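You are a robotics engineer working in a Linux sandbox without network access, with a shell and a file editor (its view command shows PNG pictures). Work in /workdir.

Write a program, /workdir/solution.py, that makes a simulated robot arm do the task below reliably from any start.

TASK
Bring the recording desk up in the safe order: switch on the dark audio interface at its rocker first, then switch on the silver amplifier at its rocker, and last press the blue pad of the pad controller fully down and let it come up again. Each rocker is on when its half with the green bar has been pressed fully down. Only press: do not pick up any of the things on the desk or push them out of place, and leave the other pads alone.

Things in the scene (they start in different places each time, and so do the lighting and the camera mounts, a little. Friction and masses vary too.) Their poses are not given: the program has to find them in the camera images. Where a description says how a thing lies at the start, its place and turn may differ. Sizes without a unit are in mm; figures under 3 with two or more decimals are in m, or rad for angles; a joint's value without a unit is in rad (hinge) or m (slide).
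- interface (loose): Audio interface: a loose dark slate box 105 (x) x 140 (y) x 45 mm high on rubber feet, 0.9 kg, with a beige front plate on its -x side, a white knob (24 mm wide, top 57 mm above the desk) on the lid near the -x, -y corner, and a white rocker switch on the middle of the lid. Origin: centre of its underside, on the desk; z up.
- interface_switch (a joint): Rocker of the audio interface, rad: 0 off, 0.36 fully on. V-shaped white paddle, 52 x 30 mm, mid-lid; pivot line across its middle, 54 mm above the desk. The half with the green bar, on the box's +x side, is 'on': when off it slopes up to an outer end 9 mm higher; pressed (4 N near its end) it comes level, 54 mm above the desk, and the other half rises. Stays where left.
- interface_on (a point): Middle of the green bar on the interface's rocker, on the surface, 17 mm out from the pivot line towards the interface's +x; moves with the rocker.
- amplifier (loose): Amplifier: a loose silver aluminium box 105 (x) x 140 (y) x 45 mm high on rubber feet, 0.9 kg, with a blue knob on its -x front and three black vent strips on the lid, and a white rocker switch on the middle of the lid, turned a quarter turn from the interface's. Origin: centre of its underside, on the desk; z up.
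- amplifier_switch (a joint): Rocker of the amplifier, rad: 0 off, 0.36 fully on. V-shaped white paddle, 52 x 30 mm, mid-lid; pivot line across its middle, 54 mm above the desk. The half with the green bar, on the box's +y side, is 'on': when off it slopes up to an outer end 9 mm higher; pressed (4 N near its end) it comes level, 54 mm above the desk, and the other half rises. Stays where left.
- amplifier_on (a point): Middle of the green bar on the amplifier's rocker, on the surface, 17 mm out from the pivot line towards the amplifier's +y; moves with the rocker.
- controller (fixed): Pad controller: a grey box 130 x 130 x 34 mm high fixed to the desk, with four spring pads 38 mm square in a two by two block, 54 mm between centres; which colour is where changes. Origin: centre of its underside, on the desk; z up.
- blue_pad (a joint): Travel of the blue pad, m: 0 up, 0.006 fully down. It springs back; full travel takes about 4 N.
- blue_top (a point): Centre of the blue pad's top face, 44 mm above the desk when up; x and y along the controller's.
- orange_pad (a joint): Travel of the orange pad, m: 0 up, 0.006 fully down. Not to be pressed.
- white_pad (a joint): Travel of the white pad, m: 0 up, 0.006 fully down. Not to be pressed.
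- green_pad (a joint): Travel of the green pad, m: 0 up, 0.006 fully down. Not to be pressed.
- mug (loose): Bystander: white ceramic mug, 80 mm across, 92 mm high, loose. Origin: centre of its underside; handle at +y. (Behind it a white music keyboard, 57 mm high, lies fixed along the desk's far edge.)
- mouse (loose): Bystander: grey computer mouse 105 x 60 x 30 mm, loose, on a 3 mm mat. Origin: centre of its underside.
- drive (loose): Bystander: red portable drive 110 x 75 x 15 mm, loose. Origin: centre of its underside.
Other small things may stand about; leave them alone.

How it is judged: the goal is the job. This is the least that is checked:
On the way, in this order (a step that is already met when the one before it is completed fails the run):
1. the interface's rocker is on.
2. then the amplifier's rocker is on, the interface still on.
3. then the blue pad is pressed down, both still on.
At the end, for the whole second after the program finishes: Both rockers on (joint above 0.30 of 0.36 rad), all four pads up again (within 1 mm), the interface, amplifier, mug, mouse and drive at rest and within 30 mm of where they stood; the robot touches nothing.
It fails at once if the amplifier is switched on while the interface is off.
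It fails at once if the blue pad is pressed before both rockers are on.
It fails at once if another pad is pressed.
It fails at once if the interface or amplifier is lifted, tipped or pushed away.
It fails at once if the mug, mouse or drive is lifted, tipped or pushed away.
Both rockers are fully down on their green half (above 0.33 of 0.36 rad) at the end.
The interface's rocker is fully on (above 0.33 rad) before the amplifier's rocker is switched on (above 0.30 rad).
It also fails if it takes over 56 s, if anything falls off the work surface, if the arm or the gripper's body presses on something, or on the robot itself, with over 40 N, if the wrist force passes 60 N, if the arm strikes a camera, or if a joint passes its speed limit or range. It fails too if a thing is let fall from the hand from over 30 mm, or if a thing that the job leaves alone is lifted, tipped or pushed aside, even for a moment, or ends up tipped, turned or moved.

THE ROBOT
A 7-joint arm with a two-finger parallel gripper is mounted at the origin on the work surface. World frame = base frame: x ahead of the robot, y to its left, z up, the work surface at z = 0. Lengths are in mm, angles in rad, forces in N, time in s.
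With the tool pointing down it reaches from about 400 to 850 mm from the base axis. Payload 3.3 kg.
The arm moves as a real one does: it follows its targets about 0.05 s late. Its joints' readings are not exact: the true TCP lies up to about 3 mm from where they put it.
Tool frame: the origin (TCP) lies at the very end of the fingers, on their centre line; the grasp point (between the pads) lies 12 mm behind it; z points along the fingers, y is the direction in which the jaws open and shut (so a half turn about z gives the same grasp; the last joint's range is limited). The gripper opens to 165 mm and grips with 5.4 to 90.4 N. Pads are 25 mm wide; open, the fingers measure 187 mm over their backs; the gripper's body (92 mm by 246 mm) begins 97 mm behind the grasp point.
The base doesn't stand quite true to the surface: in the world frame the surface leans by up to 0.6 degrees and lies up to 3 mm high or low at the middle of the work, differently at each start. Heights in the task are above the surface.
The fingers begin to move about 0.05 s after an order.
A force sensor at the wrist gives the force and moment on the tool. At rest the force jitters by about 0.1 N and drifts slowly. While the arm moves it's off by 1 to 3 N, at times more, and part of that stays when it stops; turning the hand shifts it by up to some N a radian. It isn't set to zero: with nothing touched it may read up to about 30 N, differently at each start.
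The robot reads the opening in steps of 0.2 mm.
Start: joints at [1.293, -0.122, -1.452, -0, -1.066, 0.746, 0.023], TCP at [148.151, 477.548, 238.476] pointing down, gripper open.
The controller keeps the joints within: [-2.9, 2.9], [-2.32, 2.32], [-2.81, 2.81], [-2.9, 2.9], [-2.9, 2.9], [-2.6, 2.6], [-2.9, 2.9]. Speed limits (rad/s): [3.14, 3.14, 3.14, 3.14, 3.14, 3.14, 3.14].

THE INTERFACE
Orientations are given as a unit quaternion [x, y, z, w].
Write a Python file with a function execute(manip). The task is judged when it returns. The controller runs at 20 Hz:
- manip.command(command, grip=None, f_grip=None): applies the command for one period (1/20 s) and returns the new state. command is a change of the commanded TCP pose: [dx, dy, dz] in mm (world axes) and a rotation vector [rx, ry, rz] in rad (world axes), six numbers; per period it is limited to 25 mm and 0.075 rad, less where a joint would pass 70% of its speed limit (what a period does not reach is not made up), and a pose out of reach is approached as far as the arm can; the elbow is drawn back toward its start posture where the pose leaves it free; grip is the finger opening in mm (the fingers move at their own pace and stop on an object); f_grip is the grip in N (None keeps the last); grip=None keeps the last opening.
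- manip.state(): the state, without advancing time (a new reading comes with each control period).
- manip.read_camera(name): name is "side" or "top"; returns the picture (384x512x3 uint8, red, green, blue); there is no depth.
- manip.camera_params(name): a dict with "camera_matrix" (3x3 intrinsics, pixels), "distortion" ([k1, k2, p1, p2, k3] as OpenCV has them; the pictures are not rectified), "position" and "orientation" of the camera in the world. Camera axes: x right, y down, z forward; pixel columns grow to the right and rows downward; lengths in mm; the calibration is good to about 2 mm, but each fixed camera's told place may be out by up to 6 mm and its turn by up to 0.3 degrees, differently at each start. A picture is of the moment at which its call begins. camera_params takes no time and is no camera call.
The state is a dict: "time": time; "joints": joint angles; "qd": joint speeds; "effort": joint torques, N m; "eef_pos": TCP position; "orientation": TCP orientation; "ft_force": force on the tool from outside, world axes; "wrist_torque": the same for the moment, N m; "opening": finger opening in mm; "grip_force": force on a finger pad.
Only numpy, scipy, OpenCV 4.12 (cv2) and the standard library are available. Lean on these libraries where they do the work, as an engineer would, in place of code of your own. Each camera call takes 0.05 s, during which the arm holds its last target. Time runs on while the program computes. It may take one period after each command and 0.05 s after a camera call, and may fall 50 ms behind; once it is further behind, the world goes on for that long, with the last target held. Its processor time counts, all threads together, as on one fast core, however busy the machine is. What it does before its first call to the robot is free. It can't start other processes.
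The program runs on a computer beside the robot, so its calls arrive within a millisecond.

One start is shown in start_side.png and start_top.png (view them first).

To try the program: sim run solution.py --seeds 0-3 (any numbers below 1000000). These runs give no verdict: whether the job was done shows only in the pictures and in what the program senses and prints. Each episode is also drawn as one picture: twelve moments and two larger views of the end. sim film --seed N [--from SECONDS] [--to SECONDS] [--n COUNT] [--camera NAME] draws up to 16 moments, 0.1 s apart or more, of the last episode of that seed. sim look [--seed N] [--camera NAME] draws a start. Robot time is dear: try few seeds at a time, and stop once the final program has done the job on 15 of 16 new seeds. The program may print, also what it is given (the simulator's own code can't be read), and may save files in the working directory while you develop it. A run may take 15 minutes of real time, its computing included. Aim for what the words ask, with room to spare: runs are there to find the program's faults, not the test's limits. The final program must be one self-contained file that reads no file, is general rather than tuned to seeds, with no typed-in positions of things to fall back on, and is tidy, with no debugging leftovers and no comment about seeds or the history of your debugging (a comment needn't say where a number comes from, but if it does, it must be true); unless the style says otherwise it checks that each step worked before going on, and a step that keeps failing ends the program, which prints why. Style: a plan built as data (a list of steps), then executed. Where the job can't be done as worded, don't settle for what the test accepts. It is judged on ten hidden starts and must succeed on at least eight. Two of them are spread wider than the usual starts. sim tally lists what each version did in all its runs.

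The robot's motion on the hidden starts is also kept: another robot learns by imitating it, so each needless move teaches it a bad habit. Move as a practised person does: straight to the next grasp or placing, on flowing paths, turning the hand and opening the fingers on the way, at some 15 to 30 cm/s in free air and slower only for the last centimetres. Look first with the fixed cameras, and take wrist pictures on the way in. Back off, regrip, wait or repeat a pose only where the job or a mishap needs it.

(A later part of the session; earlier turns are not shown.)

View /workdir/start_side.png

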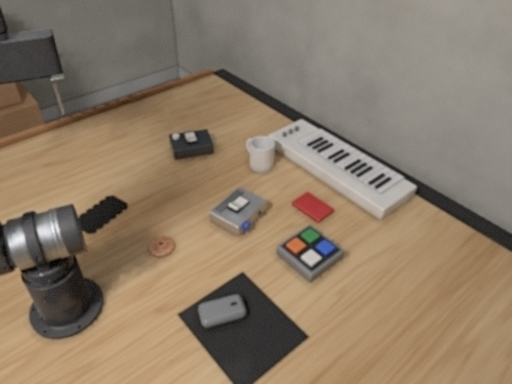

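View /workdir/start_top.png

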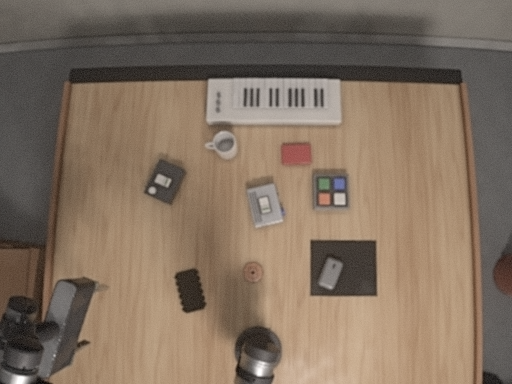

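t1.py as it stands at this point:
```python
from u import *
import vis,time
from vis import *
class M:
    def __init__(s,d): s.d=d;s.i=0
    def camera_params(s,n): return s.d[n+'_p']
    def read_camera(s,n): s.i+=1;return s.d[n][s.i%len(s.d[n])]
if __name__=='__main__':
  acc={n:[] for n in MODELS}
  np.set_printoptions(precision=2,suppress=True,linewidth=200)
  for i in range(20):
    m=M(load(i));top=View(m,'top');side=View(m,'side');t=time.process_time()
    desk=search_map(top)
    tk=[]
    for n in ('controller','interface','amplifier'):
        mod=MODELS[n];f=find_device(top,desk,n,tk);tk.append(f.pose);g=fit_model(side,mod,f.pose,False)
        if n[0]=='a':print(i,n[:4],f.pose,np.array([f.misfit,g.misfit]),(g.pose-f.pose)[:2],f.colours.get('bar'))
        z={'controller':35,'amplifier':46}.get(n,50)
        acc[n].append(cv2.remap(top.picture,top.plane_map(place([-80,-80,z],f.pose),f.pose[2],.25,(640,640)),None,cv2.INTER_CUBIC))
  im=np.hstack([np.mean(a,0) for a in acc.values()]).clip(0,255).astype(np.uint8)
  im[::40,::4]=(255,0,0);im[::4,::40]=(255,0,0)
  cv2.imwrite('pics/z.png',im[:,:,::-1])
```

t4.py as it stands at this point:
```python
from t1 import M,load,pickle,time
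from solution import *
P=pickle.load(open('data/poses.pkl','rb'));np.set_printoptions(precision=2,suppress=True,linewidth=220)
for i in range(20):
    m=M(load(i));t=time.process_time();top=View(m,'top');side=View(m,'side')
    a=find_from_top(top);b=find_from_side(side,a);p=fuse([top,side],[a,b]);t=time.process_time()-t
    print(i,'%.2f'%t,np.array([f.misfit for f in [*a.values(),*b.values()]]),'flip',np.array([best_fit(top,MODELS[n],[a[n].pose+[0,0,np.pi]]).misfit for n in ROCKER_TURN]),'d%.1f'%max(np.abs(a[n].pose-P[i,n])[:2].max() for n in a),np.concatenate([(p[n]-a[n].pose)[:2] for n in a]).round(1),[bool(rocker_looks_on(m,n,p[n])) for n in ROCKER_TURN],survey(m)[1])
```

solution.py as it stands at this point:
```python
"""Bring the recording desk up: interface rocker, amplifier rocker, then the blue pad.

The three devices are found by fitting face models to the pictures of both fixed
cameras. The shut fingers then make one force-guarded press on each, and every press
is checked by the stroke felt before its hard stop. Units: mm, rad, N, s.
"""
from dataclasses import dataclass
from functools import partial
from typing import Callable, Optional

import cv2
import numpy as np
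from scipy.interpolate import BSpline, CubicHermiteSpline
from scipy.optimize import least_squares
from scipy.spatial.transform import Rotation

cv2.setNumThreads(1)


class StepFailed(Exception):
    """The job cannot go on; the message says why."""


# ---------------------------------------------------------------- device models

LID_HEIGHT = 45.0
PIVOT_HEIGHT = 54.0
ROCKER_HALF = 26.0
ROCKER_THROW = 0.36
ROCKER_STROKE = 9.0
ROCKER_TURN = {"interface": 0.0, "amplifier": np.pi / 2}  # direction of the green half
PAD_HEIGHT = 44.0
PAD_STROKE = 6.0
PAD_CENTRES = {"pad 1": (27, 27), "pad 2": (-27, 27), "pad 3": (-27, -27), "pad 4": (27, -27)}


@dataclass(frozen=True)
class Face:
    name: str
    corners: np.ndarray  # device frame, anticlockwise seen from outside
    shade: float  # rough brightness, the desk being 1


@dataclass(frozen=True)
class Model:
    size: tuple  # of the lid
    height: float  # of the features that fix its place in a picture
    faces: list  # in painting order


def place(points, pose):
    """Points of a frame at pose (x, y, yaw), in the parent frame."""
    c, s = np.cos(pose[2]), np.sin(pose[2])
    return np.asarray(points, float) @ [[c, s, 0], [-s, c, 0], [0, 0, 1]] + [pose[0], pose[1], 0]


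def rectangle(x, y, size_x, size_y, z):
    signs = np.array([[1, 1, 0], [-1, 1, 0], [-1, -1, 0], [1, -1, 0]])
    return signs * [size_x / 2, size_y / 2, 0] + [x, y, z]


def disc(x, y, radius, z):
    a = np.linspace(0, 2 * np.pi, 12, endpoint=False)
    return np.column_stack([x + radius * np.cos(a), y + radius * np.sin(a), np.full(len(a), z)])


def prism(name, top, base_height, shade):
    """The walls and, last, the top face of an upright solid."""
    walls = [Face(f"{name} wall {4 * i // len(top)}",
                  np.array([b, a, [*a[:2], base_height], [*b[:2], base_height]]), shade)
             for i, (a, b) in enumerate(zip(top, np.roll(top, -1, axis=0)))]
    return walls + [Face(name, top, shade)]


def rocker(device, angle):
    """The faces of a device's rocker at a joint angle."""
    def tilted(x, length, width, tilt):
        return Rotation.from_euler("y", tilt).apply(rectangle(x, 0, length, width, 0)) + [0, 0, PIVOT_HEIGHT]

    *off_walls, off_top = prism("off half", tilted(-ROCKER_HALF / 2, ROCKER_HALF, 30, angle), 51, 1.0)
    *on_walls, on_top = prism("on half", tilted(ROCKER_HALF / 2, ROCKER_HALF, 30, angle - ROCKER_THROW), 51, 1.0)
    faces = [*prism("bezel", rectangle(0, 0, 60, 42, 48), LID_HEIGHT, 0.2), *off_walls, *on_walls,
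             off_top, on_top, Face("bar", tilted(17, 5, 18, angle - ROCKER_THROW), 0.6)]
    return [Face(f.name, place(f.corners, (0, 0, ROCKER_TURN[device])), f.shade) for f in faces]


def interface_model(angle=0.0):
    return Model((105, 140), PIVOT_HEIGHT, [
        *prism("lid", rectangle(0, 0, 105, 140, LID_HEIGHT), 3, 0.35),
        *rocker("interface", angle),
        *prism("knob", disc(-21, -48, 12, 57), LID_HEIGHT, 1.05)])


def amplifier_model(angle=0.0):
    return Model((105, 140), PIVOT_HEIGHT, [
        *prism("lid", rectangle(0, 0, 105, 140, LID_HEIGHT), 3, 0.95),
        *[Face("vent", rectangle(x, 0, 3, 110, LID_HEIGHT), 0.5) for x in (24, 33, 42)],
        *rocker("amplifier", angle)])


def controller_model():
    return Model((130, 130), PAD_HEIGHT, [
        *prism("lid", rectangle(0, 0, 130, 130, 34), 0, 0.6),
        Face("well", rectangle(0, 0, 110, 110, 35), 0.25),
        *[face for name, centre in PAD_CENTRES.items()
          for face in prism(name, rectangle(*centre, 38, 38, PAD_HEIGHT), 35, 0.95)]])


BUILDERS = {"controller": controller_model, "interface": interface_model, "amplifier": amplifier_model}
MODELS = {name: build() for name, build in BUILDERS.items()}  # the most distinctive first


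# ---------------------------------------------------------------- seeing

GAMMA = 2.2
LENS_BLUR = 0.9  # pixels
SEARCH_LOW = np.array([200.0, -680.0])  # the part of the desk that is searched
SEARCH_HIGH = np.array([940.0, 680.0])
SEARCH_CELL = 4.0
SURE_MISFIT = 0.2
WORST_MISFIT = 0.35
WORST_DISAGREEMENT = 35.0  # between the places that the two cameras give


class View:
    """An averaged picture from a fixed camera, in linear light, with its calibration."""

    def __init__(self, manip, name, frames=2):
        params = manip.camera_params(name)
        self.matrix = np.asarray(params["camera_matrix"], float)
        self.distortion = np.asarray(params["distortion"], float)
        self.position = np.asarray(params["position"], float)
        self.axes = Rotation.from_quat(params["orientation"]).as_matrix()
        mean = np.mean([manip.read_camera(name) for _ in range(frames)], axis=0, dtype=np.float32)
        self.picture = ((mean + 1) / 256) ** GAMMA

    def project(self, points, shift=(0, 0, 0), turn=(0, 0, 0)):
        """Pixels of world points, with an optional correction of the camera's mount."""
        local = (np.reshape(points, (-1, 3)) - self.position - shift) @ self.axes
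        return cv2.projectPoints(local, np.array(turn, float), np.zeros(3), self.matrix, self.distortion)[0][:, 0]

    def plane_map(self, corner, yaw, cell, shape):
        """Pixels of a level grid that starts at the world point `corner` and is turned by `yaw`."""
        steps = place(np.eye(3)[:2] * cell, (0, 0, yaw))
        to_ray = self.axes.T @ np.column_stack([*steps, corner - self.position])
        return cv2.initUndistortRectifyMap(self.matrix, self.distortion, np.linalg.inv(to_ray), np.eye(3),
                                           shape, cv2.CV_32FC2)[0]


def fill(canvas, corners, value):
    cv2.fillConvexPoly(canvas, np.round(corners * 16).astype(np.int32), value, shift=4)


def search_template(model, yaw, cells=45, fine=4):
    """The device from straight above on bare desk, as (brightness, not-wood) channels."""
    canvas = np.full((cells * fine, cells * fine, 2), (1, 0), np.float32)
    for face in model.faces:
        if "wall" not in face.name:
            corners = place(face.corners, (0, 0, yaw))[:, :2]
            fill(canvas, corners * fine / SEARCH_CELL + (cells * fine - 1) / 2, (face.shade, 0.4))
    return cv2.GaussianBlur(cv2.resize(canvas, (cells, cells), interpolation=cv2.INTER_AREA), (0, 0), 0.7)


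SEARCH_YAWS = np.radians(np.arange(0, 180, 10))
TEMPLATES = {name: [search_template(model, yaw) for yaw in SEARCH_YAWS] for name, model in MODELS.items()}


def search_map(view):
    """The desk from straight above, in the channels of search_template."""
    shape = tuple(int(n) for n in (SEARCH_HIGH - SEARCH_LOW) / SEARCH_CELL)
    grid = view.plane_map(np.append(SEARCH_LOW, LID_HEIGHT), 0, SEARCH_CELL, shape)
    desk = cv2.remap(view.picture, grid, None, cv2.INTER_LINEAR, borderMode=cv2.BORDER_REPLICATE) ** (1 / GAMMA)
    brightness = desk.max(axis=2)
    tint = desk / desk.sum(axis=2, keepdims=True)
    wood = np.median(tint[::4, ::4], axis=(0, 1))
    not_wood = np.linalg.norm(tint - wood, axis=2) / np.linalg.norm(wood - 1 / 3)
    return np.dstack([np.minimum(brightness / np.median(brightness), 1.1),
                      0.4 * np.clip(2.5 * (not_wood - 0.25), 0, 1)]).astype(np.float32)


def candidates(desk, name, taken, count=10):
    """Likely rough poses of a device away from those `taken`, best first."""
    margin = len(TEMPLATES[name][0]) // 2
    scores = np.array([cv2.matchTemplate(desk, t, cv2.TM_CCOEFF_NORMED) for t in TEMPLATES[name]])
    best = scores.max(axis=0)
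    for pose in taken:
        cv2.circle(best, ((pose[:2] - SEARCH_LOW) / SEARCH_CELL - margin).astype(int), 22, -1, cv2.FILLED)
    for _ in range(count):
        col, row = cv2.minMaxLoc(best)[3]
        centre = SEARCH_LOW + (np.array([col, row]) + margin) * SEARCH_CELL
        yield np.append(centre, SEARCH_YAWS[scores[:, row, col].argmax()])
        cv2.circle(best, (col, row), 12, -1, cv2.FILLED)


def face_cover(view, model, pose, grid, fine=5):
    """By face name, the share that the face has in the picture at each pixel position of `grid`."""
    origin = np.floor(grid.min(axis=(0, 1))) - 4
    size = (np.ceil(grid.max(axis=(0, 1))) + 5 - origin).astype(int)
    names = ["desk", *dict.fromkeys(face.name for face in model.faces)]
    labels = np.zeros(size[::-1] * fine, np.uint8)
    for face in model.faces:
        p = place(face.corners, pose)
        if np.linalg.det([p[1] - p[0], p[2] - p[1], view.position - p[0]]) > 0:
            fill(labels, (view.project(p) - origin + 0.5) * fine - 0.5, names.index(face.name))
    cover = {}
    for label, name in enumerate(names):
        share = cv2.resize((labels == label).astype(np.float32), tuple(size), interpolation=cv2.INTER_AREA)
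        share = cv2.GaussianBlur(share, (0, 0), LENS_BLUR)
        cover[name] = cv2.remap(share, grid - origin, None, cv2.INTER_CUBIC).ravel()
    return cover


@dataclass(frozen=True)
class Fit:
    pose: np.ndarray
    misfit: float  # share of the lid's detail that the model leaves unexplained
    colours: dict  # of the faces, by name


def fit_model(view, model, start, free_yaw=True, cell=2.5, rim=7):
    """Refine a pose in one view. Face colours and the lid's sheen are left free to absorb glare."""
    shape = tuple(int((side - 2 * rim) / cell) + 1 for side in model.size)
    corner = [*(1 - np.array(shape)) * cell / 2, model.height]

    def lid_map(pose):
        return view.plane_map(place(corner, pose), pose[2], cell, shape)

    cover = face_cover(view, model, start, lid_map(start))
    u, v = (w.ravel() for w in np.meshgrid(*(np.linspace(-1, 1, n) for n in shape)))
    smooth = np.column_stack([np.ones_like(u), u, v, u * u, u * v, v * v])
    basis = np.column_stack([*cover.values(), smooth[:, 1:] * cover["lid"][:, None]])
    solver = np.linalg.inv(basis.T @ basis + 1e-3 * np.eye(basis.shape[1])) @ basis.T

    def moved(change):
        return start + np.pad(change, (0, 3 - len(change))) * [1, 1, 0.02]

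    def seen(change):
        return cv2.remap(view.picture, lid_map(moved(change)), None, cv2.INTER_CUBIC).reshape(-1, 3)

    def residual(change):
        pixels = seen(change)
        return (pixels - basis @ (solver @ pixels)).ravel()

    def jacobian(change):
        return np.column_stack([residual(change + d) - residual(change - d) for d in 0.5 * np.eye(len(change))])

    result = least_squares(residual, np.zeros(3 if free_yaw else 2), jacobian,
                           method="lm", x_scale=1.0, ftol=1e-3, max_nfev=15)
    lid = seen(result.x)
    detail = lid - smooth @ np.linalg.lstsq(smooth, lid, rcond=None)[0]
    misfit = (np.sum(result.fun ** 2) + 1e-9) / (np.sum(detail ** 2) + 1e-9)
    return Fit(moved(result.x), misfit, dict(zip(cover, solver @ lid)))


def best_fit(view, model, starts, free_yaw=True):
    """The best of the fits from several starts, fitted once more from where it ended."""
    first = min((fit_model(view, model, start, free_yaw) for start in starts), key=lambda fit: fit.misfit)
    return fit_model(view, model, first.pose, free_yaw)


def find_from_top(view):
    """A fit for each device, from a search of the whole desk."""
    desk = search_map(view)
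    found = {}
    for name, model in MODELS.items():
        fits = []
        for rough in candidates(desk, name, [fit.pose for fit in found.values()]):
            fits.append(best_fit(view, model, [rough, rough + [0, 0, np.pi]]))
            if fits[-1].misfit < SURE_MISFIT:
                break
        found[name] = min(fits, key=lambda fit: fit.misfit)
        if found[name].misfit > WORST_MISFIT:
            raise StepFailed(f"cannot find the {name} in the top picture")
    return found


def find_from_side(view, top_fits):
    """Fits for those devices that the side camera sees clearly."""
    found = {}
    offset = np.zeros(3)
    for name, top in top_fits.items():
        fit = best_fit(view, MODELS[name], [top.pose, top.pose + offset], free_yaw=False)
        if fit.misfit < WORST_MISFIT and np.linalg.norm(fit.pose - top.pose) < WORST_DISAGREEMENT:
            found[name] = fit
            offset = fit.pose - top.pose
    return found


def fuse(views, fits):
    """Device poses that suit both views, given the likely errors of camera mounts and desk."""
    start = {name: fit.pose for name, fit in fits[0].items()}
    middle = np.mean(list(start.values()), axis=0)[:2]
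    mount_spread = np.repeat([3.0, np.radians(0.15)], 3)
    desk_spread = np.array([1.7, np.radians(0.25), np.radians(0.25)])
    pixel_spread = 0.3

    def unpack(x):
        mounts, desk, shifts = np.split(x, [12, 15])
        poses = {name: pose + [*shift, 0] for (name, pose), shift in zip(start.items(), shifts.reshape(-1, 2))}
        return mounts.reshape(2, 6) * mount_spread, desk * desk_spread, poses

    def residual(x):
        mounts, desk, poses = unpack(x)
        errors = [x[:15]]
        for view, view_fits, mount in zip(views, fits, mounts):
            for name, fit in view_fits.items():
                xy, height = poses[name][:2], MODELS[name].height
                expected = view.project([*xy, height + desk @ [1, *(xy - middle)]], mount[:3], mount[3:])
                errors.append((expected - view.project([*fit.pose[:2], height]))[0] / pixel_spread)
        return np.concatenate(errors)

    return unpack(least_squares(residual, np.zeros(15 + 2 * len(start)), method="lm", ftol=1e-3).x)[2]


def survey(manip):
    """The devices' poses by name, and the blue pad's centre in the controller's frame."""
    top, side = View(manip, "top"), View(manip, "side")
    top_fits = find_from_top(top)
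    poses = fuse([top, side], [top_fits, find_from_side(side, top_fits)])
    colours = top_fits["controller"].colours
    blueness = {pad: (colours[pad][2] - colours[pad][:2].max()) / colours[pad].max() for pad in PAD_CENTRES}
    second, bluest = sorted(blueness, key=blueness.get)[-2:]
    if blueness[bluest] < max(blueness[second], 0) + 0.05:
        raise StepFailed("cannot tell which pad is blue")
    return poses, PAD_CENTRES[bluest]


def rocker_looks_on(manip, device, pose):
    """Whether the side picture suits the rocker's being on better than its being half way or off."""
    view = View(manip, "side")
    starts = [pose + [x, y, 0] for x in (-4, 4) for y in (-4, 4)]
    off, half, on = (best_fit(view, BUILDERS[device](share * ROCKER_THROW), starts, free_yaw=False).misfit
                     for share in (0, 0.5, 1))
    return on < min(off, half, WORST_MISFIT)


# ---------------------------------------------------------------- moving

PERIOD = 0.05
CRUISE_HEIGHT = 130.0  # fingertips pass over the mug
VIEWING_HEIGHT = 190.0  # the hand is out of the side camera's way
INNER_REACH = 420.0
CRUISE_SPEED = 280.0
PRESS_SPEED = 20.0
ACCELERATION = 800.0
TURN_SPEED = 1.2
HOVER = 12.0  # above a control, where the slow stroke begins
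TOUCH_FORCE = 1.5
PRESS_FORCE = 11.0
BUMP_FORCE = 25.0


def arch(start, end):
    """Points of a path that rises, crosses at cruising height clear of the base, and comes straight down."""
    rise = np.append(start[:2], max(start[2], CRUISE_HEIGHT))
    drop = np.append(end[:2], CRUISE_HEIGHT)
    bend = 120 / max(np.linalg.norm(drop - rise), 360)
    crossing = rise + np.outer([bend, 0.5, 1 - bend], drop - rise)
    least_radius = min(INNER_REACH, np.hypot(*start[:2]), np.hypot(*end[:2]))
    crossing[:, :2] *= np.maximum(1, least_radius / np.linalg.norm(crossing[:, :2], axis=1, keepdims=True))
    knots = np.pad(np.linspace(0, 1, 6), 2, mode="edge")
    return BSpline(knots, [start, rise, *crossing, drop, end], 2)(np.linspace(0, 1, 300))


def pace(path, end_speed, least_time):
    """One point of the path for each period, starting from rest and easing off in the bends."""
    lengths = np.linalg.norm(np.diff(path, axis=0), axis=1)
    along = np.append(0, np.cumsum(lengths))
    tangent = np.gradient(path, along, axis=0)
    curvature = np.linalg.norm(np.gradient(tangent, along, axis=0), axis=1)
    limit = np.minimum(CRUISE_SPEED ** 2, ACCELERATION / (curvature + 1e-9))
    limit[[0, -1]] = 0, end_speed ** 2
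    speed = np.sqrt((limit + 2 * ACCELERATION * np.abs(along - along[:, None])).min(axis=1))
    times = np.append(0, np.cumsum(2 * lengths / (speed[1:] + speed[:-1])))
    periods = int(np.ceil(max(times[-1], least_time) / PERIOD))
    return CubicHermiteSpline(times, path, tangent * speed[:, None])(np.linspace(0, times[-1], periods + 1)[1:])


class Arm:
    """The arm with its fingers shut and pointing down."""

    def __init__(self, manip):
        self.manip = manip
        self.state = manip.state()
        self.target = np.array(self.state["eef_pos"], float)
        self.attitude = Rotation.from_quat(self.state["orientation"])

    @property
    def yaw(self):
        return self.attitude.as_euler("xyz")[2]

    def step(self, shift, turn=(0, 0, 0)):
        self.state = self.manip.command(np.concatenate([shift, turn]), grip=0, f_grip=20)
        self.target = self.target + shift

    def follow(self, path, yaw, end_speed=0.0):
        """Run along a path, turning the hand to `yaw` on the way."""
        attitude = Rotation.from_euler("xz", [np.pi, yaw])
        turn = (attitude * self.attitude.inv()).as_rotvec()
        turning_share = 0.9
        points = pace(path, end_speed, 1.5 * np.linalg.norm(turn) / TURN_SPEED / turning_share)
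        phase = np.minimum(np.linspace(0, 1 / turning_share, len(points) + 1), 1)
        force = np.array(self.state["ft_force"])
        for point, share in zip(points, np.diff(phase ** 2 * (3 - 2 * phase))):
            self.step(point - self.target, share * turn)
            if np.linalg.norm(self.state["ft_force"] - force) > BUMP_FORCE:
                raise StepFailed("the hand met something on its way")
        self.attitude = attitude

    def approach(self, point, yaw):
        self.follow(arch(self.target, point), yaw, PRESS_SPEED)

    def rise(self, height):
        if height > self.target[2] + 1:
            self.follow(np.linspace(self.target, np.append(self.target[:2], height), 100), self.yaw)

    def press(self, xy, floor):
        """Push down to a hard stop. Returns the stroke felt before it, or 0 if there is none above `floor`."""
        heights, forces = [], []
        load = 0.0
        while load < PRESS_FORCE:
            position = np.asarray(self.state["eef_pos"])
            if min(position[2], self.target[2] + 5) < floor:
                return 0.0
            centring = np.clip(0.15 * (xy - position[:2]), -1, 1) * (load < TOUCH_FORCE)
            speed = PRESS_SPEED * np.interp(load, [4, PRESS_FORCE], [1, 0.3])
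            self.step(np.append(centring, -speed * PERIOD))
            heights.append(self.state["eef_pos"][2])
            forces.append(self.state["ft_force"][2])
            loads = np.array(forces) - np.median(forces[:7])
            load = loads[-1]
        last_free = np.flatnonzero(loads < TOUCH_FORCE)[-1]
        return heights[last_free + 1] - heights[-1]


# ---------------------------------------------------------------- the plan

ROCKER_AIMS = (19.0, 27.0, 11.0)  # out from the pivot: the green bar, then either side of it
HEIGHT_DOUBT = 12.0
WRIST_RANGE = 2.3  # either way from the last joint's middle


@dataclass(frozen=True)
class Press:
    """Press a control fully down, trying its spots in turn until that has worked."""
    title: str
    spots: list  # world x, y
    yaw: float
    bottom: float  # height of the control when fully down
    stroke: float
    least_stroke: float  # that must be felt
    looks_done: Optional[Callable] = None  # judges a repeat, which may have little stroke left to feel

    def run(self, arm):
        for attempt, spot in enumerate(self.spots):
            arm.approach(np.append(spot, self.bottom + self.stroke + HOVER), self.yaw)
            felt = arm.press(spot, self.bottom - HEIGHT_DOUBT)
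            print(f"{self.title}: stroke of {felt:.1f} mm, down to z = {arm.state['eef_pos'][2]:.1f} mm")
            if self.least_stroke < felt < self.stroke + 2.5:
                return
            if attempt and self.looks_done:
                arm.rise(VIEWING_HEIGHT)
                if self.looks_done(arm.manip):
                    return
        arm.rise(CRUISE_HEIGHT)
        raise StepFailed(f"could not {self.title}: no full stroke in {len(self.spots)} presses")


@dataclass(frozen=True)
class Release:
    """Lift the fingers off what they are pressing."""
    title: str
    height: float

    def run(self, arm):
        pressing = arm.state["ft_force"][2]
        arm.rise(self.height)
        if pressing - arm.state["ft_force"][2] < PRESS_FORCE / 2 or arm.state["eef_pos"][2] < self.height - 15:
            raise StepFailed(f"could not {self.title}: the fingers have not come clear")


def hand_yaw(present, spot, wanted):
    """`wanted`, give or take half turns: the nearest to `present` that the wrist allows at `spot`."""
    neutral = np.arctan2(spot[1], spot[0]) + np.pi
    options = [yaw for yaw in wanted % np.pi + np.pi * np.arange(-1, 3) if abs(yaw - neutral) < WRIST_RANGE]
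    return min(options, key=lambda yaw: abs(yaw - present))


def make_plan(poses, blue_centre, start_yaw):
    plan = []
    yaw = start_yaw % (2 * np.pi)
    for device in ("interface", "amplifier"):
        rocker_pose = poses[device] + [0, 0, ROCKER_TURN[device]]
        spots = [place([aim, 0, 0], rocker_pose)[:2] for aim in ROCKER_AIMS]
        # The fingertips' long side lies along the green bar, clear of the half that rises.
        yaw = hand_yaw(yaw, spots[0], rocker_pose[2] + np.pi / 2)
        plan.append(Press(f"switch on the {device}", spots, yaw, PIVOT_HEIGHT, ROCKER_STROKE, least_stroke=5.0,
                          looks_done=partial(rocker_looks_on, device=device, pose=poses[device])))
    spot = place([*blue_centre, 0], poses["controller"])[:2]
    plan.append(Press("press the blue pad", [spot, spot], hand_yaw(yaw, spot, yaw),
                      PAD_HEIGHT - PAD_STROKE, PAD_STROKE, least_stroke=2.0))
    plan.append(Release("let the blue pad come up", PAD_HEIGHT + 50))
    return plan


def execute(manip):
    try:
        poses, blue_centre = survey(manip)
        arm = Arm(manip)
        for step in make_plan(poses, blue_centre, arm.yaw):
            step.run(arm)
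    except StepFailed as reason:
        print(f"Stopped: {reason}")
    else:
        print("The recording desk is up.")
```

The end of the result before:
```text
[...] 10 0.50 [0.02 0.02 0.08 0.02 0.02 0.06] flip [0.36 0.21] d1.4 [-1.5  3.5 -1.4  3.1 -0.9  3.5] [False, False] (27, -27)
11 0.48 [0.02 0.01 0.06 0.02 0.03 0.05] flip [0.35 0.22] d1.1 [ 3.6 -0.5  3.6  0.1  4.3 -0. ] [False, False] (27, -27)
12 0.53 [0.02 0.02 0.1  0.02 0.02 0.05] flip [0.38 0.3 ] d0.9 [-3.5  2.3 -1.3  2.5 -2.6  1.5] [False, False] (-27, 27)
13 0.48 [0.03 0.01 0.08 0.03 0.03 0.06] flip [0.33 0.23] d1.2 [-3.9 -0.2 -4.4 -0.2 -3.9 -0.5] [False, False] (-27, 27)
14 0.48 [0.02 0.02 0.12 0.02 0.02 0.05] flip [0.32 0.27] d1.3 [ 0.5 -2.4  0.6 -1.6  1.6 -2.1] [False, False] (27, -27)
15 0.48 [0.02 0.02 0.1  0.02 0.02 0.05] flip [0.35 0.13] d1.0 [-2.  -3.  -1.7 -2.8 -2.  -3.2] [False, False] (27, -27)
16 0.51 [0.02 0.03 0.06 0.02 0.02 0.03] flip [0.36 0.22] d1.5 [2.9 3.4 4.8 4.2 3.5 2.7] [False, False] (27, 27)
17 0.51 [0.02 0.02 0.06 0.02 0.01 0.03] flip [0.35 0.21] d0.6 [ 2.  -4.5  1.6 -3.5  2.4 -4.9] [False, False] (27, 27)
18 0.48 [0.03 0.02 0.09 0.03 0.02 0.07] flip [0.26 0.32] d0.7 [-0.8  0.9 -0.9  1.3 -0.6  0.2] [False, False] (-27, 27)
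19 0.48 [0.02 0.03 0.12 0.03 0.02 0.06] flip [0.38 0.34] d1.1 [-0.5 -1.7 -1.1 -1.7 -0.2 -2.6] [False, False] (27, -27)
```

```bash
cd /workdir; cat > t5.py <<'E'
from t1 import M,load,pickle,time
from solution import *
np.set_printoptions(precision=2,suppress=True,linewidth=220)
def green(view,n,pose):
    pts=place([[x,y,PIVOT_HEIGHT+4] for x in(16,-16) for y in (-5,0,5)],pose+[0,0,ROCKER_TURN[n]])
    c=cv2.remap(view.picture,view.project(pts).astype(np.float32).reshape(2,3,2),None,cv2.INTER_LINEAR).mean(1)
    g=np.log(c)@[-.5,1,-.5];return g[0]-g[1]
for i in range(20):
    m=M(load(i));top=View(m,'top');side=View(m,'side')
    a=find_from_top(top);b=find_from_side(side,a);n='amplifier'
    col=a['controller'].colours
    print(i,np.array([green(v,n,f[n].pose) for n in ROCKER_TURN for v,f in((top,a),(side,b))]),np.array([best_fit(v,MODELS[n],[f[n].pose+[0,0,np.pi]],False).misfit/f[n].misfit for v,f in((top,a),(side,b))]),np.sort([(col[p][2]-col[p][:2].max())/col[p].max() for p in PAD_CENTRES]))
E
OMP_NUM_THREADS=1 python3 t5.py; sim run solution.py --seeds 1; sim run solution.py --seeds 9
```

```text
0 [0.1  0.17 0.12 0.15] [3.03 3.07] [-0.72 -0.44 -0.11  0.55]
1 [0.14 0.1  0.14 0.18] [2.48 2.43] [-0.73 -0.48 -0.14  0.56]
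2 [0.1  0.04 0.13 0.17] [2.   4.24] [-0.74 -0.47 -0.11  0.61]
3 [0.11 0.16 0.12 0.22] [2.86 2.67] [-0.69 -0.44 -0.13  0.47]
4 [0.12 0.11 0.12 0.07] [2.76 2.77] [-0.67 -0.42 -0.12  0.49]
5 [0.14 0.11 0.12 0.11] [3.44 5.24] [-0.74 -0.47 -0.09  0.6 ]
6 [0.12 0.24 0.12 0.12] [2.13 3.19] [-0.71 -0.44 -0.15  0.49]
7 [0.13 0.13 0.11 0.06] [3.57 2.98] [-0.71 -0.45 -0.09  0.59]
8 [0.14 0.09 0.13 0.22] [3.36 3.63] [-0.72 -0.47 -0.16  0.56]
9 [0.11 0.19 0.11 0.12] [2.98 5.38] [-0.69 -0.44 -0.15  0.47]
10 [0.11 0.15 0.1  0.11] [2.56 2.45] [-0.72 -0.43 -0.14  0.49]
11 [0.12 0.05 0.11 0.17] [3.74 3.59] [-0.73 -0.46 -0.15  0.58]
12 [0.11 0.19 0.12 0.09] [3.14 2.75] [-0.65 -0.41 -0.1   0.53]
13 [0.09 0.18 0.07 0.08] [3.09 2.35] [-0.53 -0.36 -0.11  0.44]
14 [0.09 0.12 0.14 0.18] [2.34 3.76] [-0.66 -0.46 -0.1   0.55]
15 [0.1  0.08 0.08 0.26] [1.3 4.2] [-0.67 -0.42 -0.14  0.51]
16 [0.1  0.13 0.12 0.17] [3.92 5.53] [-0.75 -0.47 -0.1   0.61]
17 [0.12 0.11 0.13 0.24] [3.84 5.1 ] [-0.71 -0.44 -0.15  0.5 ]
18 [0.11 0.12 0.11 0.26] [3.61 3.57] [-0.72 -0.47 -0.11  0.63]
19 [0.12 0.17 0.11 0.11] [2.87 3.37] [-0.72 -0.42 -0.12  0.52]
seed 1: ran (12.97 s, 0.42 s of it while the program computed)
  peaks (forces smoothed over 0.04 s; joint_speed as a share of its limit): {'wrist_N': 12.57, 'joint_speed': 0.23}
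  printed:
    switch on the interface: stroke of 7.7 mm, down to z = 54.6 mm
    switch on the amplifier: stroke of 8.6 mm, down to z = 54.7 mm
    press the blue pad: stroke of 4.5 mm, down to z = 38.8 mm
    The recording desk is up.
seed 1 drawn, picture: /workdir/pics/film_22_1.png
1 run
seed 9: ran (13.25 s, 0.45 s of it while the program computed)
  peaks (forces smoothed over 0.04 s; joint_speed as a share of its limit): {'wrist_N': 12.38, 'joint_speed': 0.22}
  printed:
    switch on the interface: stroke of 7.9 mm, down to z = 54.5 mm
    switch on the amplifier: stroke of 8.1 mm, down to z = 53.4 mm
    press the blue pad: stroke of 5.1 mm, down to z = 37.2 mm
    The recording desk is up.
seed 9 drawn, picture: /workdir/pics/film_23_9.png
1 run
```

```bash
cd /workdir; python3 - <<'E'
s=open('solution.py').read()
a=s.index('def find_from_top');b=s.index('def find_from_side')
s=s[:a]+'''def shows_green_bar(view, device, pose):
    """Whether the rocker is greener where `pose` puts its bar than on its other half."""
    spots = place([[x, y, PIVOT_HEIGHT + 4] for x in (16, -16) for y in (-5, 0, 5)],
                  pose + [0, 0, ROCKER_TURN[device]])
    pixels = view.project(spots).astype(np.float32).reshape(2, 3, 2)
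    colours = cv2.remap(view.picture, pixels, None, cv2.INTER_LINEAR, borderMode=cv2.BORDER_REPLICATE)
    on_half, off_half = np.log(colours.mean(axis=1)) @ [-0.5, 1, -0.5]
    return on_half > off_half


def find_from_top(view):
    """A fit for each device, from a search of the whole desk."""
    desk = search_map(view)
    found = {}
    for name, model in MODELS.items():
        least_misfit = WORST_MISFIT
        for rough in candidates(desk, name, [fit.pose for fit in found.values()]):
            for turn in (0, np.pi):
                fit = best_fit(view, model, [rough + [0, 0, turn]])
                if fit.misfit < least_misfit and (name not in ROCKER_TURN or shows_green_bar(view, name, fit.pose)):
                    found[name], least_misfit = fit, fit.misfit
            if least_misfit < SURE_MISFIT:
                break
        if name not in found:
            raise StepFailed(f"cannot find the {name} in the top picture")
    return found


'''+s[b:]
open('solution.py','w').write(s)
E
OMP_NUM_THREADS=1 python3 t4.py | cut -c1-65
cat > probe_tail.py <<'E'
def execute(manip):
    poses,blue=survey(manip);arm=Arm(manip);bad=dict(poses)
    for n,e in zip(ROCKER_TURN,ERR): bad[n]=np.append(place([*e,0],poses[n]+[0,0,ROCKER_TURN[n]])[:2],poses[n][2])
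    good=make_plan(poses,blue,arm.yaw)
    from dataclasses import replace
    for st,g in zip(make_plan(bad,blue,arm.yaw),good):
        (replace(st,looks_done=g.looks_done) if isinstance(st,Press) else st).run(arm)
    for st in good[:3]:
        arm.approach(np.append(st.spots[0],st.bottom+14),st.yaw)
        for _ in range(8):arm.step(np.array([0,0,-.3]))
        f0=arm.state['ft_force'][2];o=[]
        while arm.state['ft_force'][2]-f0<14:
            arm.step(np.array([0,0,-.35]));f=arm.state['ft_force'][2]-f0
            if f>.9:o.append('%.2f:%.1f'%(arm.state['eef_pos'][2],f))
        arm.rise(VIEWING_HEIGHT);print('probe',st.title,*o,st.looks_done and st.looks_done(manip))
E
mk(){ (cat solution.py; echo "ERR=$1"; cat probe_tail.py) > probe.py; sim run probe.py --seeds $2; }
mk "[(0,0),(0,0)]" 15; mk "[(-8,6),(8,-6)]" 4;  mk "[(-15,0),(16,0)]" 2
```

View /workdir/pics/film_23_9.png

```text
0 0.45 [0.02 0.02 0.12 0.02 0.03 0.06] flip [0.4  0.35] d0.7 [-4.
1 0.48 [0.02 0.02 0.13 0.02 0.05 0.08] flip [0.39 0.3 ] d1.4 [ 1.
2 0.47 [0.02 0.02 0.07 0.02 0.04 0.04] flip [0.33 0.17] d1.3 [-1.
3 0.47 [0.01 0.03 0.06 0.03 0.07 0.08] flip [0.4  0.18] d0.7 [-0.
4 0.47 [0.02 0.02 0.08 0.02 0.02 0.03] flip [0.34 0.22] d1.1 [ 0.
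5 0.54 [0.01 0.02 0.09 0.02 0.02 0.03] flip [0.35 0.29] d1.4 [-0.
6 0.48 [0.02 0.02 0.1  0.01 0.01 0.03] flip [0.35 0.2 ] d1.0 [1.7
7 0.48 [0.02 0.02 0.08 0.01 0.03 0.05] flip [0.34 0.28] d1.3 [-1.
8 0.49 [0.02 0.02 0.08 0.02 0.02 0.07] flip [0.37 0.26] d1.1 [-1.
9 0.49 [0.02 0.02 0.04 0.02 0.04 0.02] flip [0.36 0.13] d0.9 [-7.
10 0.49 [0.02 0.02 0.08 0.02 0.02 0.06] flip [0.36 0.21] d1.4 [-1
11 0.47 [0.02 0.01 0.06 0.02 0.03 0.05] flip [0.35 0.22] d1.1 [ 3
12 0.54 [0.02 0.02 0.1  0.02 0.02 0.06] flip [0.38 0.3 ] d0.9 [-3
13 0.49 [0.03 0.01 0.08 0.03 0.03 0.06] flip [0.33 0.23] d1.2 [-3
14 0.48 [0.02 0.02 0.12 0.02 0.02 0.05] flip [0.32 0.27] d1.3 [ 0
15 0.48 [0.02 0.02 0.1  0.02 0.02 0.05] flip [0.35 0.13] d1.0 [-2
16 0.54 [0.02 0.03 0.06 0.02 0.02 0.03] flip [0.36 0.22] d1.5 [2.
17 0.51 [0.02 0.02 0.06 0.02 0.01 0.03] flip [0.35 0.21] d0.6 [ 2
18 0.50 [0.03 0.02 0.09 0.03 0.02 0.07] flip [0.26 0.32] d0.7 [-0
19 0.47 [0.02 0.03 0.12 0.03 0.02 0.06] flip [0.38 0.34] d1.1 [-0
seed 15: ran (33.67 s, 0.62 s of it while the program computed)
  peaks (forces smoothed over 0.04 s; joint_speed as a share of its limit): {'wrist_N': 15.61, 'joint_speed': 0.18}
  printed:
    switch on the interface: stroke of 8.1 mm, down to z = 55.4 mm
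    switch on the amplifier: stroke of 8.6 mm, down to z = 49.9 mm
    press the blue pad: stroke of 4.7 mm, down to z = 37.1 mm
    probe switch on the interface 55.64:3.0 55.62:3.7 55.60:4.9 55.56:6.2 55.55:7.7 55.52:9.0 55.50:10.1 55.47:11.3 55.44:12.5 55.42:13.8 55.39:14.9 True
    probe switch on the amplifier 50.05:2.8 50.04:3.8 50.01:5.3 49.98:6.9 49.96:8.3 49.93:9.7 49.92:10.9 49.89:12.3 49.87:13.6 49.84:14.9 True
    probe press the blue pad 43.17:1.2 42.91:1.4 42.61:1.5 42.27:1.8 41.93:2.0 41.58:2.2 41.23:1.9 40.87:2.2 40.53:2.3 40.18:2.6 39.83:3.0 39.47:3.1 39.12:3.4 38.78:3.3 38.42:3.6 38.07:4.1 37.72:4.1 37.37:4.0 37.30:6.3 37.26:7.5 37.22:8.8 37.19:10.0 37.16:11.1 37.13:12.3 37.10:13.4 37.07:14.4 None
seed 15 drawn, picture: /workdir/pics/film_24_15.png
1 run
seed 4: ran (27.64 s, 0.64 s of it while the program computed)
  peaks (forces smoothed over 0.04 s; joint_speed as a share of its limit): {'wrist_N': 15.95, 'joint_speed': 0.26}
  printed:
    switch on the interface: stroke of 6.6 mm, down to z = 57.2 mm
    switch on the amplifier: stroke of 7.2 mm, down to z = 57.2 mm
    press the blue pad: stroke of 3.9 mm, down to z = 41.9 mm
    probe switch on the interface 57.40:2.2 57.36:3.3 57.32:4.8 57.29:6.4 57.26:7.6 57.23:8.9 57.20:10.2 57.16:11.2 57.15:12.6 57.12:13.8 57.09:15.2 True
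    probe switch on the amplifier 57.52:3.0 57.48:4.8 57.44:6.9 57.41:8.6 57.38:10.1 57.35:11.4 57.32:12.7 57.28:14.2 True
    probe press the blue pad 47.96:1.0 47.70:1.0 47.39:1.4 47.06:1.4 46.72:1.4 46.36:1.6 46.01:1.7 45.66:2.1 45.31:2.1 44.96:2.4 44.61:2.5 44.26:2.7 43.91:3.2 43.56:3.2 43.20:3.3 42.86:3.3 42.51:3.7 42.15:3.7 42.03:6.5 41.98:7.8 41.95:8.9 41.91:10.1 41.87:11.3 41.84:12.4 41.80:13.6 41.77:14.8 None
seed 4 drawn, picture: /workdir/pics/film_25_4.png
1 run
seed 2: ran (44.15 s, 0.95 s of it while the program computed)
  peaks (forces smoothed over 0.04 s; joint_speed as a share of its limit): {'wrist_N': 15.5, 'joint_speed': 0.42}
  printed:
    switch on the interface: stroke of 0.3 mm, down to z = 57.1 mm
    switch on the interface: stroke of 2.6 mm, down to z = 57.4 mm
    switch on the amplifier: stroke of 12.1 mm, down to z = 44.4 mm
    switch on the amplifier: stroke of 0.0 mm, down to z = 44.5 mm
    switch on the amplifier: stroke of 2.5 mm, down to z = 53.1 mm
    press the blue pad: stroke of 4.3 mm, down to z = 36.3 mm
    probe switch on the interface 58.33:1.1 58.30:2.4 58.25:3.8 58.18:4.4 57.95:4.6 57.57:4.7 57.13:4.7 56.64:4.9 56.22:7.7 56.19:8.8 56.15:10.0 56.12:11.2 56.08:12.5 56.05:13.7 56.02:15.0 True
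    probe switch on the amplifier 53.32:2.9 53.27:4.8 53.23:6.8 53.20:8.6 53.17:10.2 53.14:11.7 53.10:13.3 53.07:14.9 True
    probe press the blue pad 42.41:0.9 42.14:1.3 41.82:1.2 41.49:1.3 41.14:1.4 40.80:1.6 40.45:2.0 40.09:1.9 39.74:2.0 39.39:2.3 39.04:2.7 38.69:2.9 38.34:3.0 37.99:3.1 37.64:3.3 37.28:3.3 36.94:3.5 36.58:3.9 36.50:6.6 36.44:8.0 36.40:9.4 36.36:10.7 36.33:11.9 36.28:13.3 36.24:14.6 None
seed 2 drawn, picture: /workdir/pics/film_26_2.png
1 run
```

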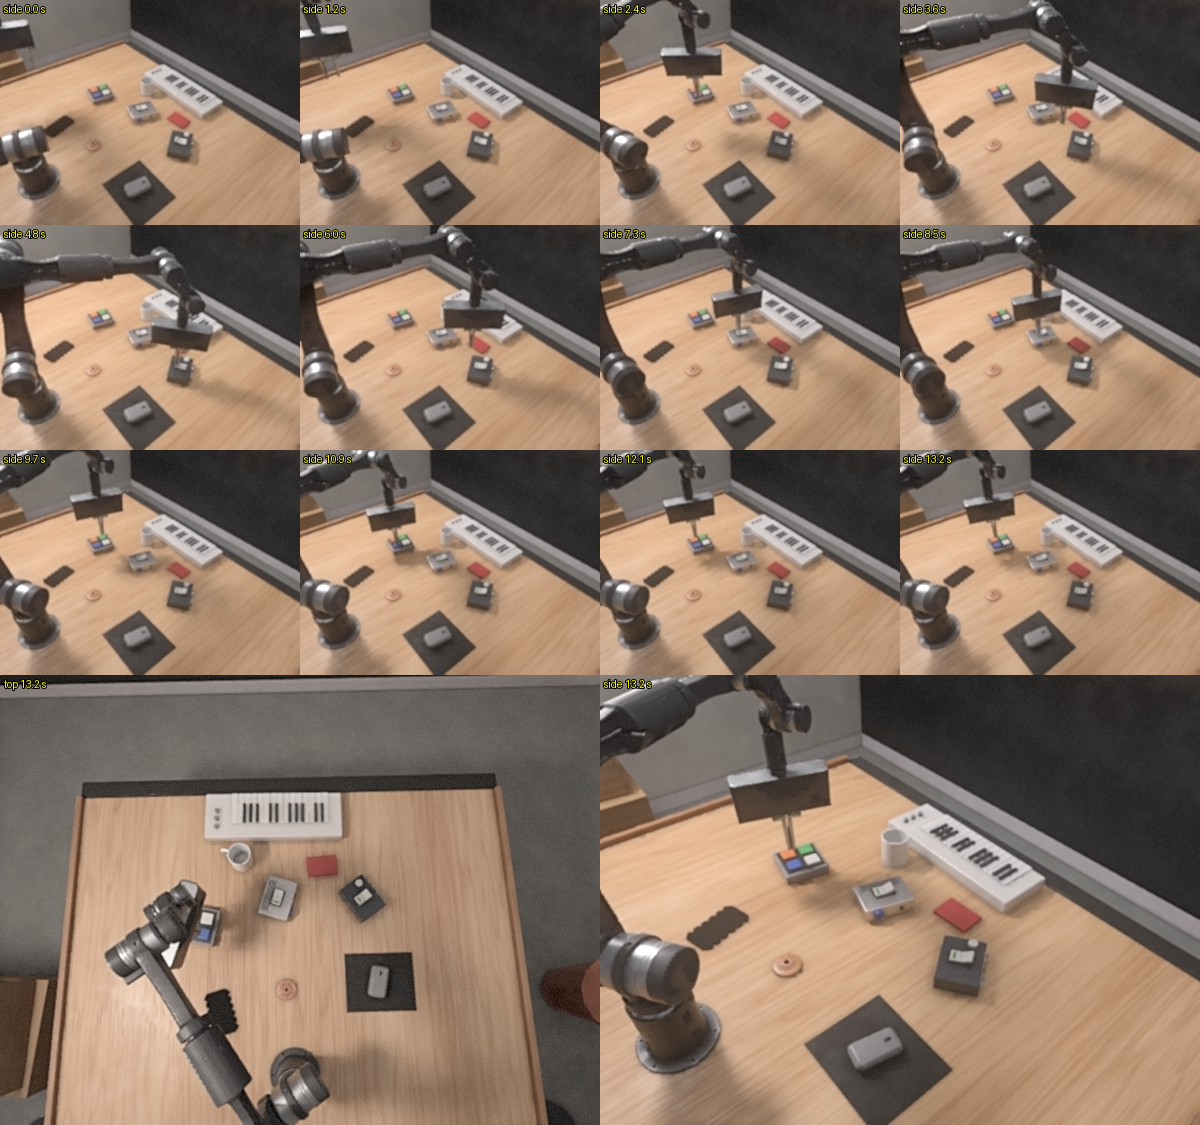

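```bash
cd /workdir; python3 - <<'E'
s=open('solution.py').read()
a=s.index('    def press(self');b=s.index('# ---------------------------------------------------------------- the plan')
s=s[:a]+'''    def press(self, xy, floor):
        """Push down until the fingers stall under load. Returns the stroke felt, or 0 if no stop is met."""
        heights, forces = [], []
        load = 0.0
        while load < MOST_FORCE and min(self.state["eef_pos"][2], self.target[2] + 8) > floor:
            centring = np.clip(0.15 * (xy - self.state["eef_pos"][:2]), -1, 1) * (load < TOUCH_FORCE)
            speed = PRESS_SPEED * np.interp(load, [4, PRESS_FORCE], [1, 0.4])
            self.step(np.append(centring, -speed * PERIOD))
            heights.append(self.state["eef_pos"][2])
            forces.append(self.state["ft_force"][2])
            loads = np.array(forces) - np.median(forces[:7])  # the stroke begins in free air
            load = loads[-1]
            if load > PRESS_FORCE and np.ptp(heights[-3:]) < STALL_TRAVEL:
                last_free = np.flatnonzero(loads < TOUCH_FORCE)[-1]
                return heights[last_free + 1] - heights[-1]
        return 0.0


'''+s[b:]
s=s.replace("BUMP_FORCE = 25.0","MOST_FORCE = 25.0\nSTALL_TRAVEL = 0.25  # in two periods").replace("BUMP_FORCE","MOST_FORCE").replace("if attempt and self.looks_done:","if attempt and felt > 0 and self.looks_done:")
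open('solution.py','w').write(s)
from solution import *
print(pace(arch(np.array([500,0,35.]),np.array([500.2,.1,56])),20,0)[:,2].round())
p=pace(arch(np.array([148,477,237.]),np.array([430,-420,75])),20,0);print(np.hypot(p[:,0],p[:,1]).min(),(np.linalg.norm(np.diff(p,axis=0),axis=1)*20).round())
E
mk(){ (cat solution.py; echo "ERR=$1"; cat probe_tail.py) > probe.py; sim run probe.py --seeds $2; }
mk "[(-15,0),(16,0)]" 2; sim run solution.py --seeds 100-107
```

```text
[ 36.  39.  44.  51.  60.  71.  84.  96. 107. 115. 122. 127. 129. 130.
 129. 127. 123. 116. 108.  97.  86.  76.  68.  62.  58.  56.]
368.16656298103544 [ 59.  99. 138. 178. 217. 256. 278. 278. 278. 278. 278. 278. 278. 278.
 278. 278. 278. 278. 278. 278. 278. 278. 278. 278. 278. 278. 278. 278.
 278. 278. 278. 278. 278. 278. 278. 278. 278. 278. 278. 278. 278. 278.
 278. 278. 278. 278. 278. 278. 278. 278. 278. 278. 278. 278. 278. 278.
 278. 278. 278. 278. 278. 278. 278. 278. 278. 278. 278. 278. 278. 256.
 223. 203. 195. 198. 196. 158. 118.  79.  40.]
seed 2: ran (44.37 s, 0.97 s of it while the program computed)
  peaks (forces smoothed over 0.04 s; joint_speed as a share of its limit): {'wrist_N': 15.51, 'joint_speed': 0.42}
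  printed:
    switch on the interface: stroke of 0.3 mm, down to z = 57.1 mm
    switch on the interface: stroke of 2.7 mm, down to z = 57.3 mm
    switch on the amplifier: stroke of 12.2 mm, down to z = 44.4 mm
    switch on the amplifier: stroke of 0.0 mm, down to z = 44.5 mm
    switch on the amplifier: stroke of 2.5 mm, down to z = 53.1 mm
    press the blue pad: stroke of 3.5 mm, down to z = 36.3 mm
    probe switch on the interface 58.32:1.3 58.29:2.7 58.24:3.8 58.18:4.6 57.95:4.8 57.58:4.8 57.14:5.0 56.65:4.9 56.23:7.6 56.19:8.8 56.16:10.0 56.12:11.3 56.09:12.4 56.04:13.6 56.01:15.1 True
    probe switch on the amplifier 53.31:2.9 53.27:4.9 53.24:7.0 53.20:8.7 53.17:10.2 53.14:11.9 53.10:13.4 53.07:14.9 True
    probe press the blue pad 42.14:1.0 41.82:1.5 41.49:1.2 41.14:1.5 40.80:1.7 40.44:2.2 40.09:2.4 39.74:2.3 39.39:2.5 39.04:2.5 38.69:2.5 38.34:2.9 37.99:3.2 37.63:3.2 37.28:3.5 36.93:3.7 36.58:3.7 36.49:6.5 36.45:8.0 36.40:9.6 36.36:10.7 36.32:12.1 36.28:13.4 36.25:14.8 None
seed 2 drawn, picture: /workdir/pics/film_27_2.png
1 run
seed 100: ran (15.58 s, 0.43 s of it while the program computed)
  peaks (forces smoothed over 0.04 s; joint_speed as a share of its limit): {'wrist_N': 14.19, 'joint_speed': 0.38}
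  printed:
    switch on the interface: stroke of 7.5 mm, down to z = 54.0 mm
    switch on the amplifier: stroke of 7.5 mm, down to z = 54.2 mm
    press the blue pad: stroke of 3.8 mm, down to z = 37.9 mm
    The recording desk is up.
seed 101: ran (13.52 s, 0.42 s of it while the program computed)
  peaks (forces smoothed over 0.04 s; joint_speed as a share of its limit): {'wrist_N': 14.73, 'joint_speed': 0.26}
  printed:
    switch on the interface: stroke of 7.9 mm, down to z = 52.3 mm
    switch on the amplifier: stroke of 8.2 mm, down to z = 52.2 mm
    press the blue pad: stroke of 5.2 mm, down to z = 36.0 mm
    The recording desk is up.
seed 102: ran (14.95 s, 0.6 s of it while the program computed)
  peaks (forces smoothed over 0.04 s; joint_speed as a share of its limit): {'wrist_N': 14.55, 'joint_speed': 0.21}
  printed:
    switch on the interface: stroke of 7.5 mm, down to z = 52.4 mm
    switch on the amplifier: stroke of 8.5 mm, down to z = 51.1 mm
    press the blue pad: stroke of 5.4 mm, down to z = 39.1 mm
    The recording desk is up.
seed 103: ran (15.3 s, 0.45 s of it while the program computed)
  peaks (forces smoothed over 0.04 s; joint_speed as a share of its limit): {'wrist_N': 15.99, 'joint_speed': 0.41}
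  printed:
    switch on the interface: stroke of 8.0 mm, down to z = 52.9 mm
    switch on the amplifier: stroke of 6.4 mm, down to z = 51.6 mm
    press the blue pad: stroke of 4.0 mm, down to z = 35.8 mm
    The recording desk is up.
seed 104: ran (12.82 s, 0.42 s of it while the program computed)
  peaks (forces smoothed over 0.04 s; joint_speed as a share of its limit): {'wrist_N': 17.04, 'joint_speed': 0.46}
  printed:
    switch on the interface: stroke of 8.3 mm, down to z = 55.9 mm
    switch on the amplifier: stroke of 7.3 mm, down to z = 52.9 mm
    press the blue pad: stroke of 4.2 mm, down to z = 38.2 mm
    The recording desk is up.
seed 105: ran (14.35 s, 0.45 s of it while the program computed)
  peaks (forces smoothed over 0.04 s; joint_speed as a share of its limit): {'wrist_N': 14.99, 'joint_speed': 0.47}
  printed:
    switch on the interface: stroke of 8.4 mm, down to z = 57.1 mm
    switch on the amplifier: stroke of 7.0 mm, down to z = 57.1 mm
    press the blue pad: stroke of 4.0 mm, down to z = 41.6 mm
    The recording desk is up.
seed 106: ran (14.14 s, 0.44 s of it while the program computed)
  peaks (forces smoothed over 0.04 s; joint_speed as a share of its limit): {'wrist_N': 16.06, 'joint_speed': 0.52}
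  printed:
    switch on the interface: stroke of 7.9 mm, down to z = 53.6 mm
    switch on the amplifier: stroke of 8.9 mm, down to z = 56.8 mm
    press the blue pad: stroke of 5.1 mm, down to z = 38.5 mm
    The recording desk is up.
seed 107: ran (13.27 s, 0.42 s of it while the program computed)
  peaks (forces smoothed over 0.04 s; joint_speed as a share of its limit): {'wrist_N': 19.15, 'joint_speed': 0.29}
  printed:
    switch on the interface: stroke of 8.3 mm, down to z = 54.9 mm
    switch on the amplifier: stroke of 8.5 mm, down to z = 53.7 mm
    press the blue pad: stroke of 4.9 mm, down to z = 37.5 mm
    The recording desk is up.
seed 100 drawn, picture: /workdir/pics/film_35_100.png
seed 101 drawn, picture: /workdir/pics/film_35_101.png
seed 102 drawn, picture: /workdir/pics/film_35_102.png
seed 103 drawn, picture: /workdir/pics/film_35_103.png
seed 104 drawn, picture: /workdir/pics/film_35_104.png
seed 105 drawn, picture: /workdir/pics/film_35_105.png
seed 106 drawn, picture: /workdir/pics/film_35_106.png
seed 107 drawn, picture: /workdir/pics/film_35_107.png
8 run
```

```bash
cd /workdir; cat > t6.py <<'E'
from t1 import M,load
import solution as S
from solution import *
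np.set_printoptions(precision=1,suppress=True,linewidth=220)
ls=S.least_squares;last={}
def spy(*a,**k):
    r=ls(*a,**k);last['x']=r.x;return r
S.least_squares=spy
sp=np.repeat([3.0, np.radians(0.15)], 3)
def cen(v,mount,c,h,z):
    X,Y=np.meshgrid(np.arange(-h,h,1.5)+c[0],np.arange(-h,h,1.5)+c[1],indexing='ij')
    uv=v.project(np.stack([X,Y,X*0+z],-1),mount[:3],mount[3:]).reshape(*X.shape,2).astype(np.float32)
    g=cv2.remap(v.picture,uv,None,cv2.INTER_LINEAR);g=g[...,0]-g[...,2]
    m=(g<.42*np.percentile(g,75)).astype(np.uint8)
    k=max(cv2.findContours(m,0,1)[0],key=cv2.contourArea);(a,b),_,_=cv2.minAreaRect(k)
    return np.array([b,a])*1.5-h+c
out=[]
for i in range(20):
    m=M(load(i));top=View(m,'top');side=View(m,'side');a=find_from_top(top);fuse([top,side],[a,find_from_side(side,a)]);x=last['x']
    o=np.concatenate([cen(v,mt,(290,-290),160,3) for v,mt in((top,0*sp),(side,0*sp),(top,x[:6]*sp))]+[cen(v,mt,(215,230),90,10) for v,mt in((top,0*sp),(top,x[:6]*sp))]);out.append(o)
out=np.array(out);print(np.median(out,0));print(out-np.median(out,0));print(out.std(0))
E
OMP_NUM_THREADS=1 python3 t6.py; sim tally | tail -3
```

```text
[ 290.1 -298.1  258.2 -315.   289.  -298.5  200.7  247.   200.6  247.3]
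[[  3.4  -0.4  -0.   -0.8   0.8  -1.5   7.6   2.3   3.7   1.5]
 [ -4.1   7.1   0.8  -2.2  -1.5   0.8  -3.1   8.2  -0.9   1.1]
 [  6.4  -0.4   3.8   1.5   6.    0.    6.8  -0.7   5.3   0.1]
 [  0.4  -5.6   0.   -3.    1.5  -3.7   1.3  -6.7   1.1  -6. ]
 [ -5.6  -1.1   0.    0.   -3.8  -2.2  -0.6  -0.6  -1.4  -2.5]
 [ -2.6   1.1  -0.    0.   -1.5  -0.7   0.6  -2.8  -0.5  -4.9]
 [ -1.1  -5.6   3.8   3.    2.2  -0.7  -1.7  -4.    1.1  -0.1]
 [  1.9  -3.4  28.5  16.5   0.   -0.7  -0.8  -4.8  -2.5  -2.4]
 [  0.4  -4.1  -0.   -4.5  -0.   -4.5 -15.6 -11.8 -15.6 -12.9]
 [  6.2   1.8  -1.5   1.5   0.    3.    8.1   0.1   1.6   1. ]
 [ -1.1  -1.9   0.8   3.8  -1.5   3.    2.4  -0.1   1.1   3.4]
 [ -6.4  -1.9   2.2  -0.8  -0.8  -1.5  -6.8  -2.8  -2.9  -3.4]
 [  0.8   3.3  -0.8   2.2   0.    5.3   3.1   2.6   0.5   3.2]
 [  4.9   0.4  -0.8  -0.    1.5   0.    1.4   0.8  -1.5   0.4]
 [ -2.6   1.9  -0.   -2.3  -0.    0.8  -2.2   1.7  -1.   -1.3]
 [ -0.4   2.6  -2.3  -1.5  -1.5   0.   -0.6   1.4  -2.4  -1.6]
 [ -4.1  -7.1  34.9  13.4   1.5  -3.8  -1.5  -6.    1.9  -4.1]
 [ -6.4   5.6   0.   -0.8  -3.8   1.5  -4.4   6.2  -2.7   1.6]
 [  2.6   2.6   1.5   3.    2.2   4.5   4.1   0.2   3.1   1. ]
 [  5.6   4.9   2.2   0.    6.    3.8   4.9   3.    4.2   0.5]]
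[4.  3.8 9.5 5.  2.5 2.7 5.3 4.5 4.2 3.7]
version 6, probe.py: 1 runs, on seeds 2; peak wrist force 16 N, highest fall 0 mm, largest shift of a thing to be left alone 0 mm
version 7, probe.py: 1 runs, on seeds 2; peak wrist force 16 N, highest fall 0 mm, largest shift of a thing to be left alone 0 mm
version 8, solution.py as it stands: 8 runs, on seeds 100-107; peak wrist force 19 N, highest fall 0 mm, largest shift of a thing to be left alone 0 mm
```

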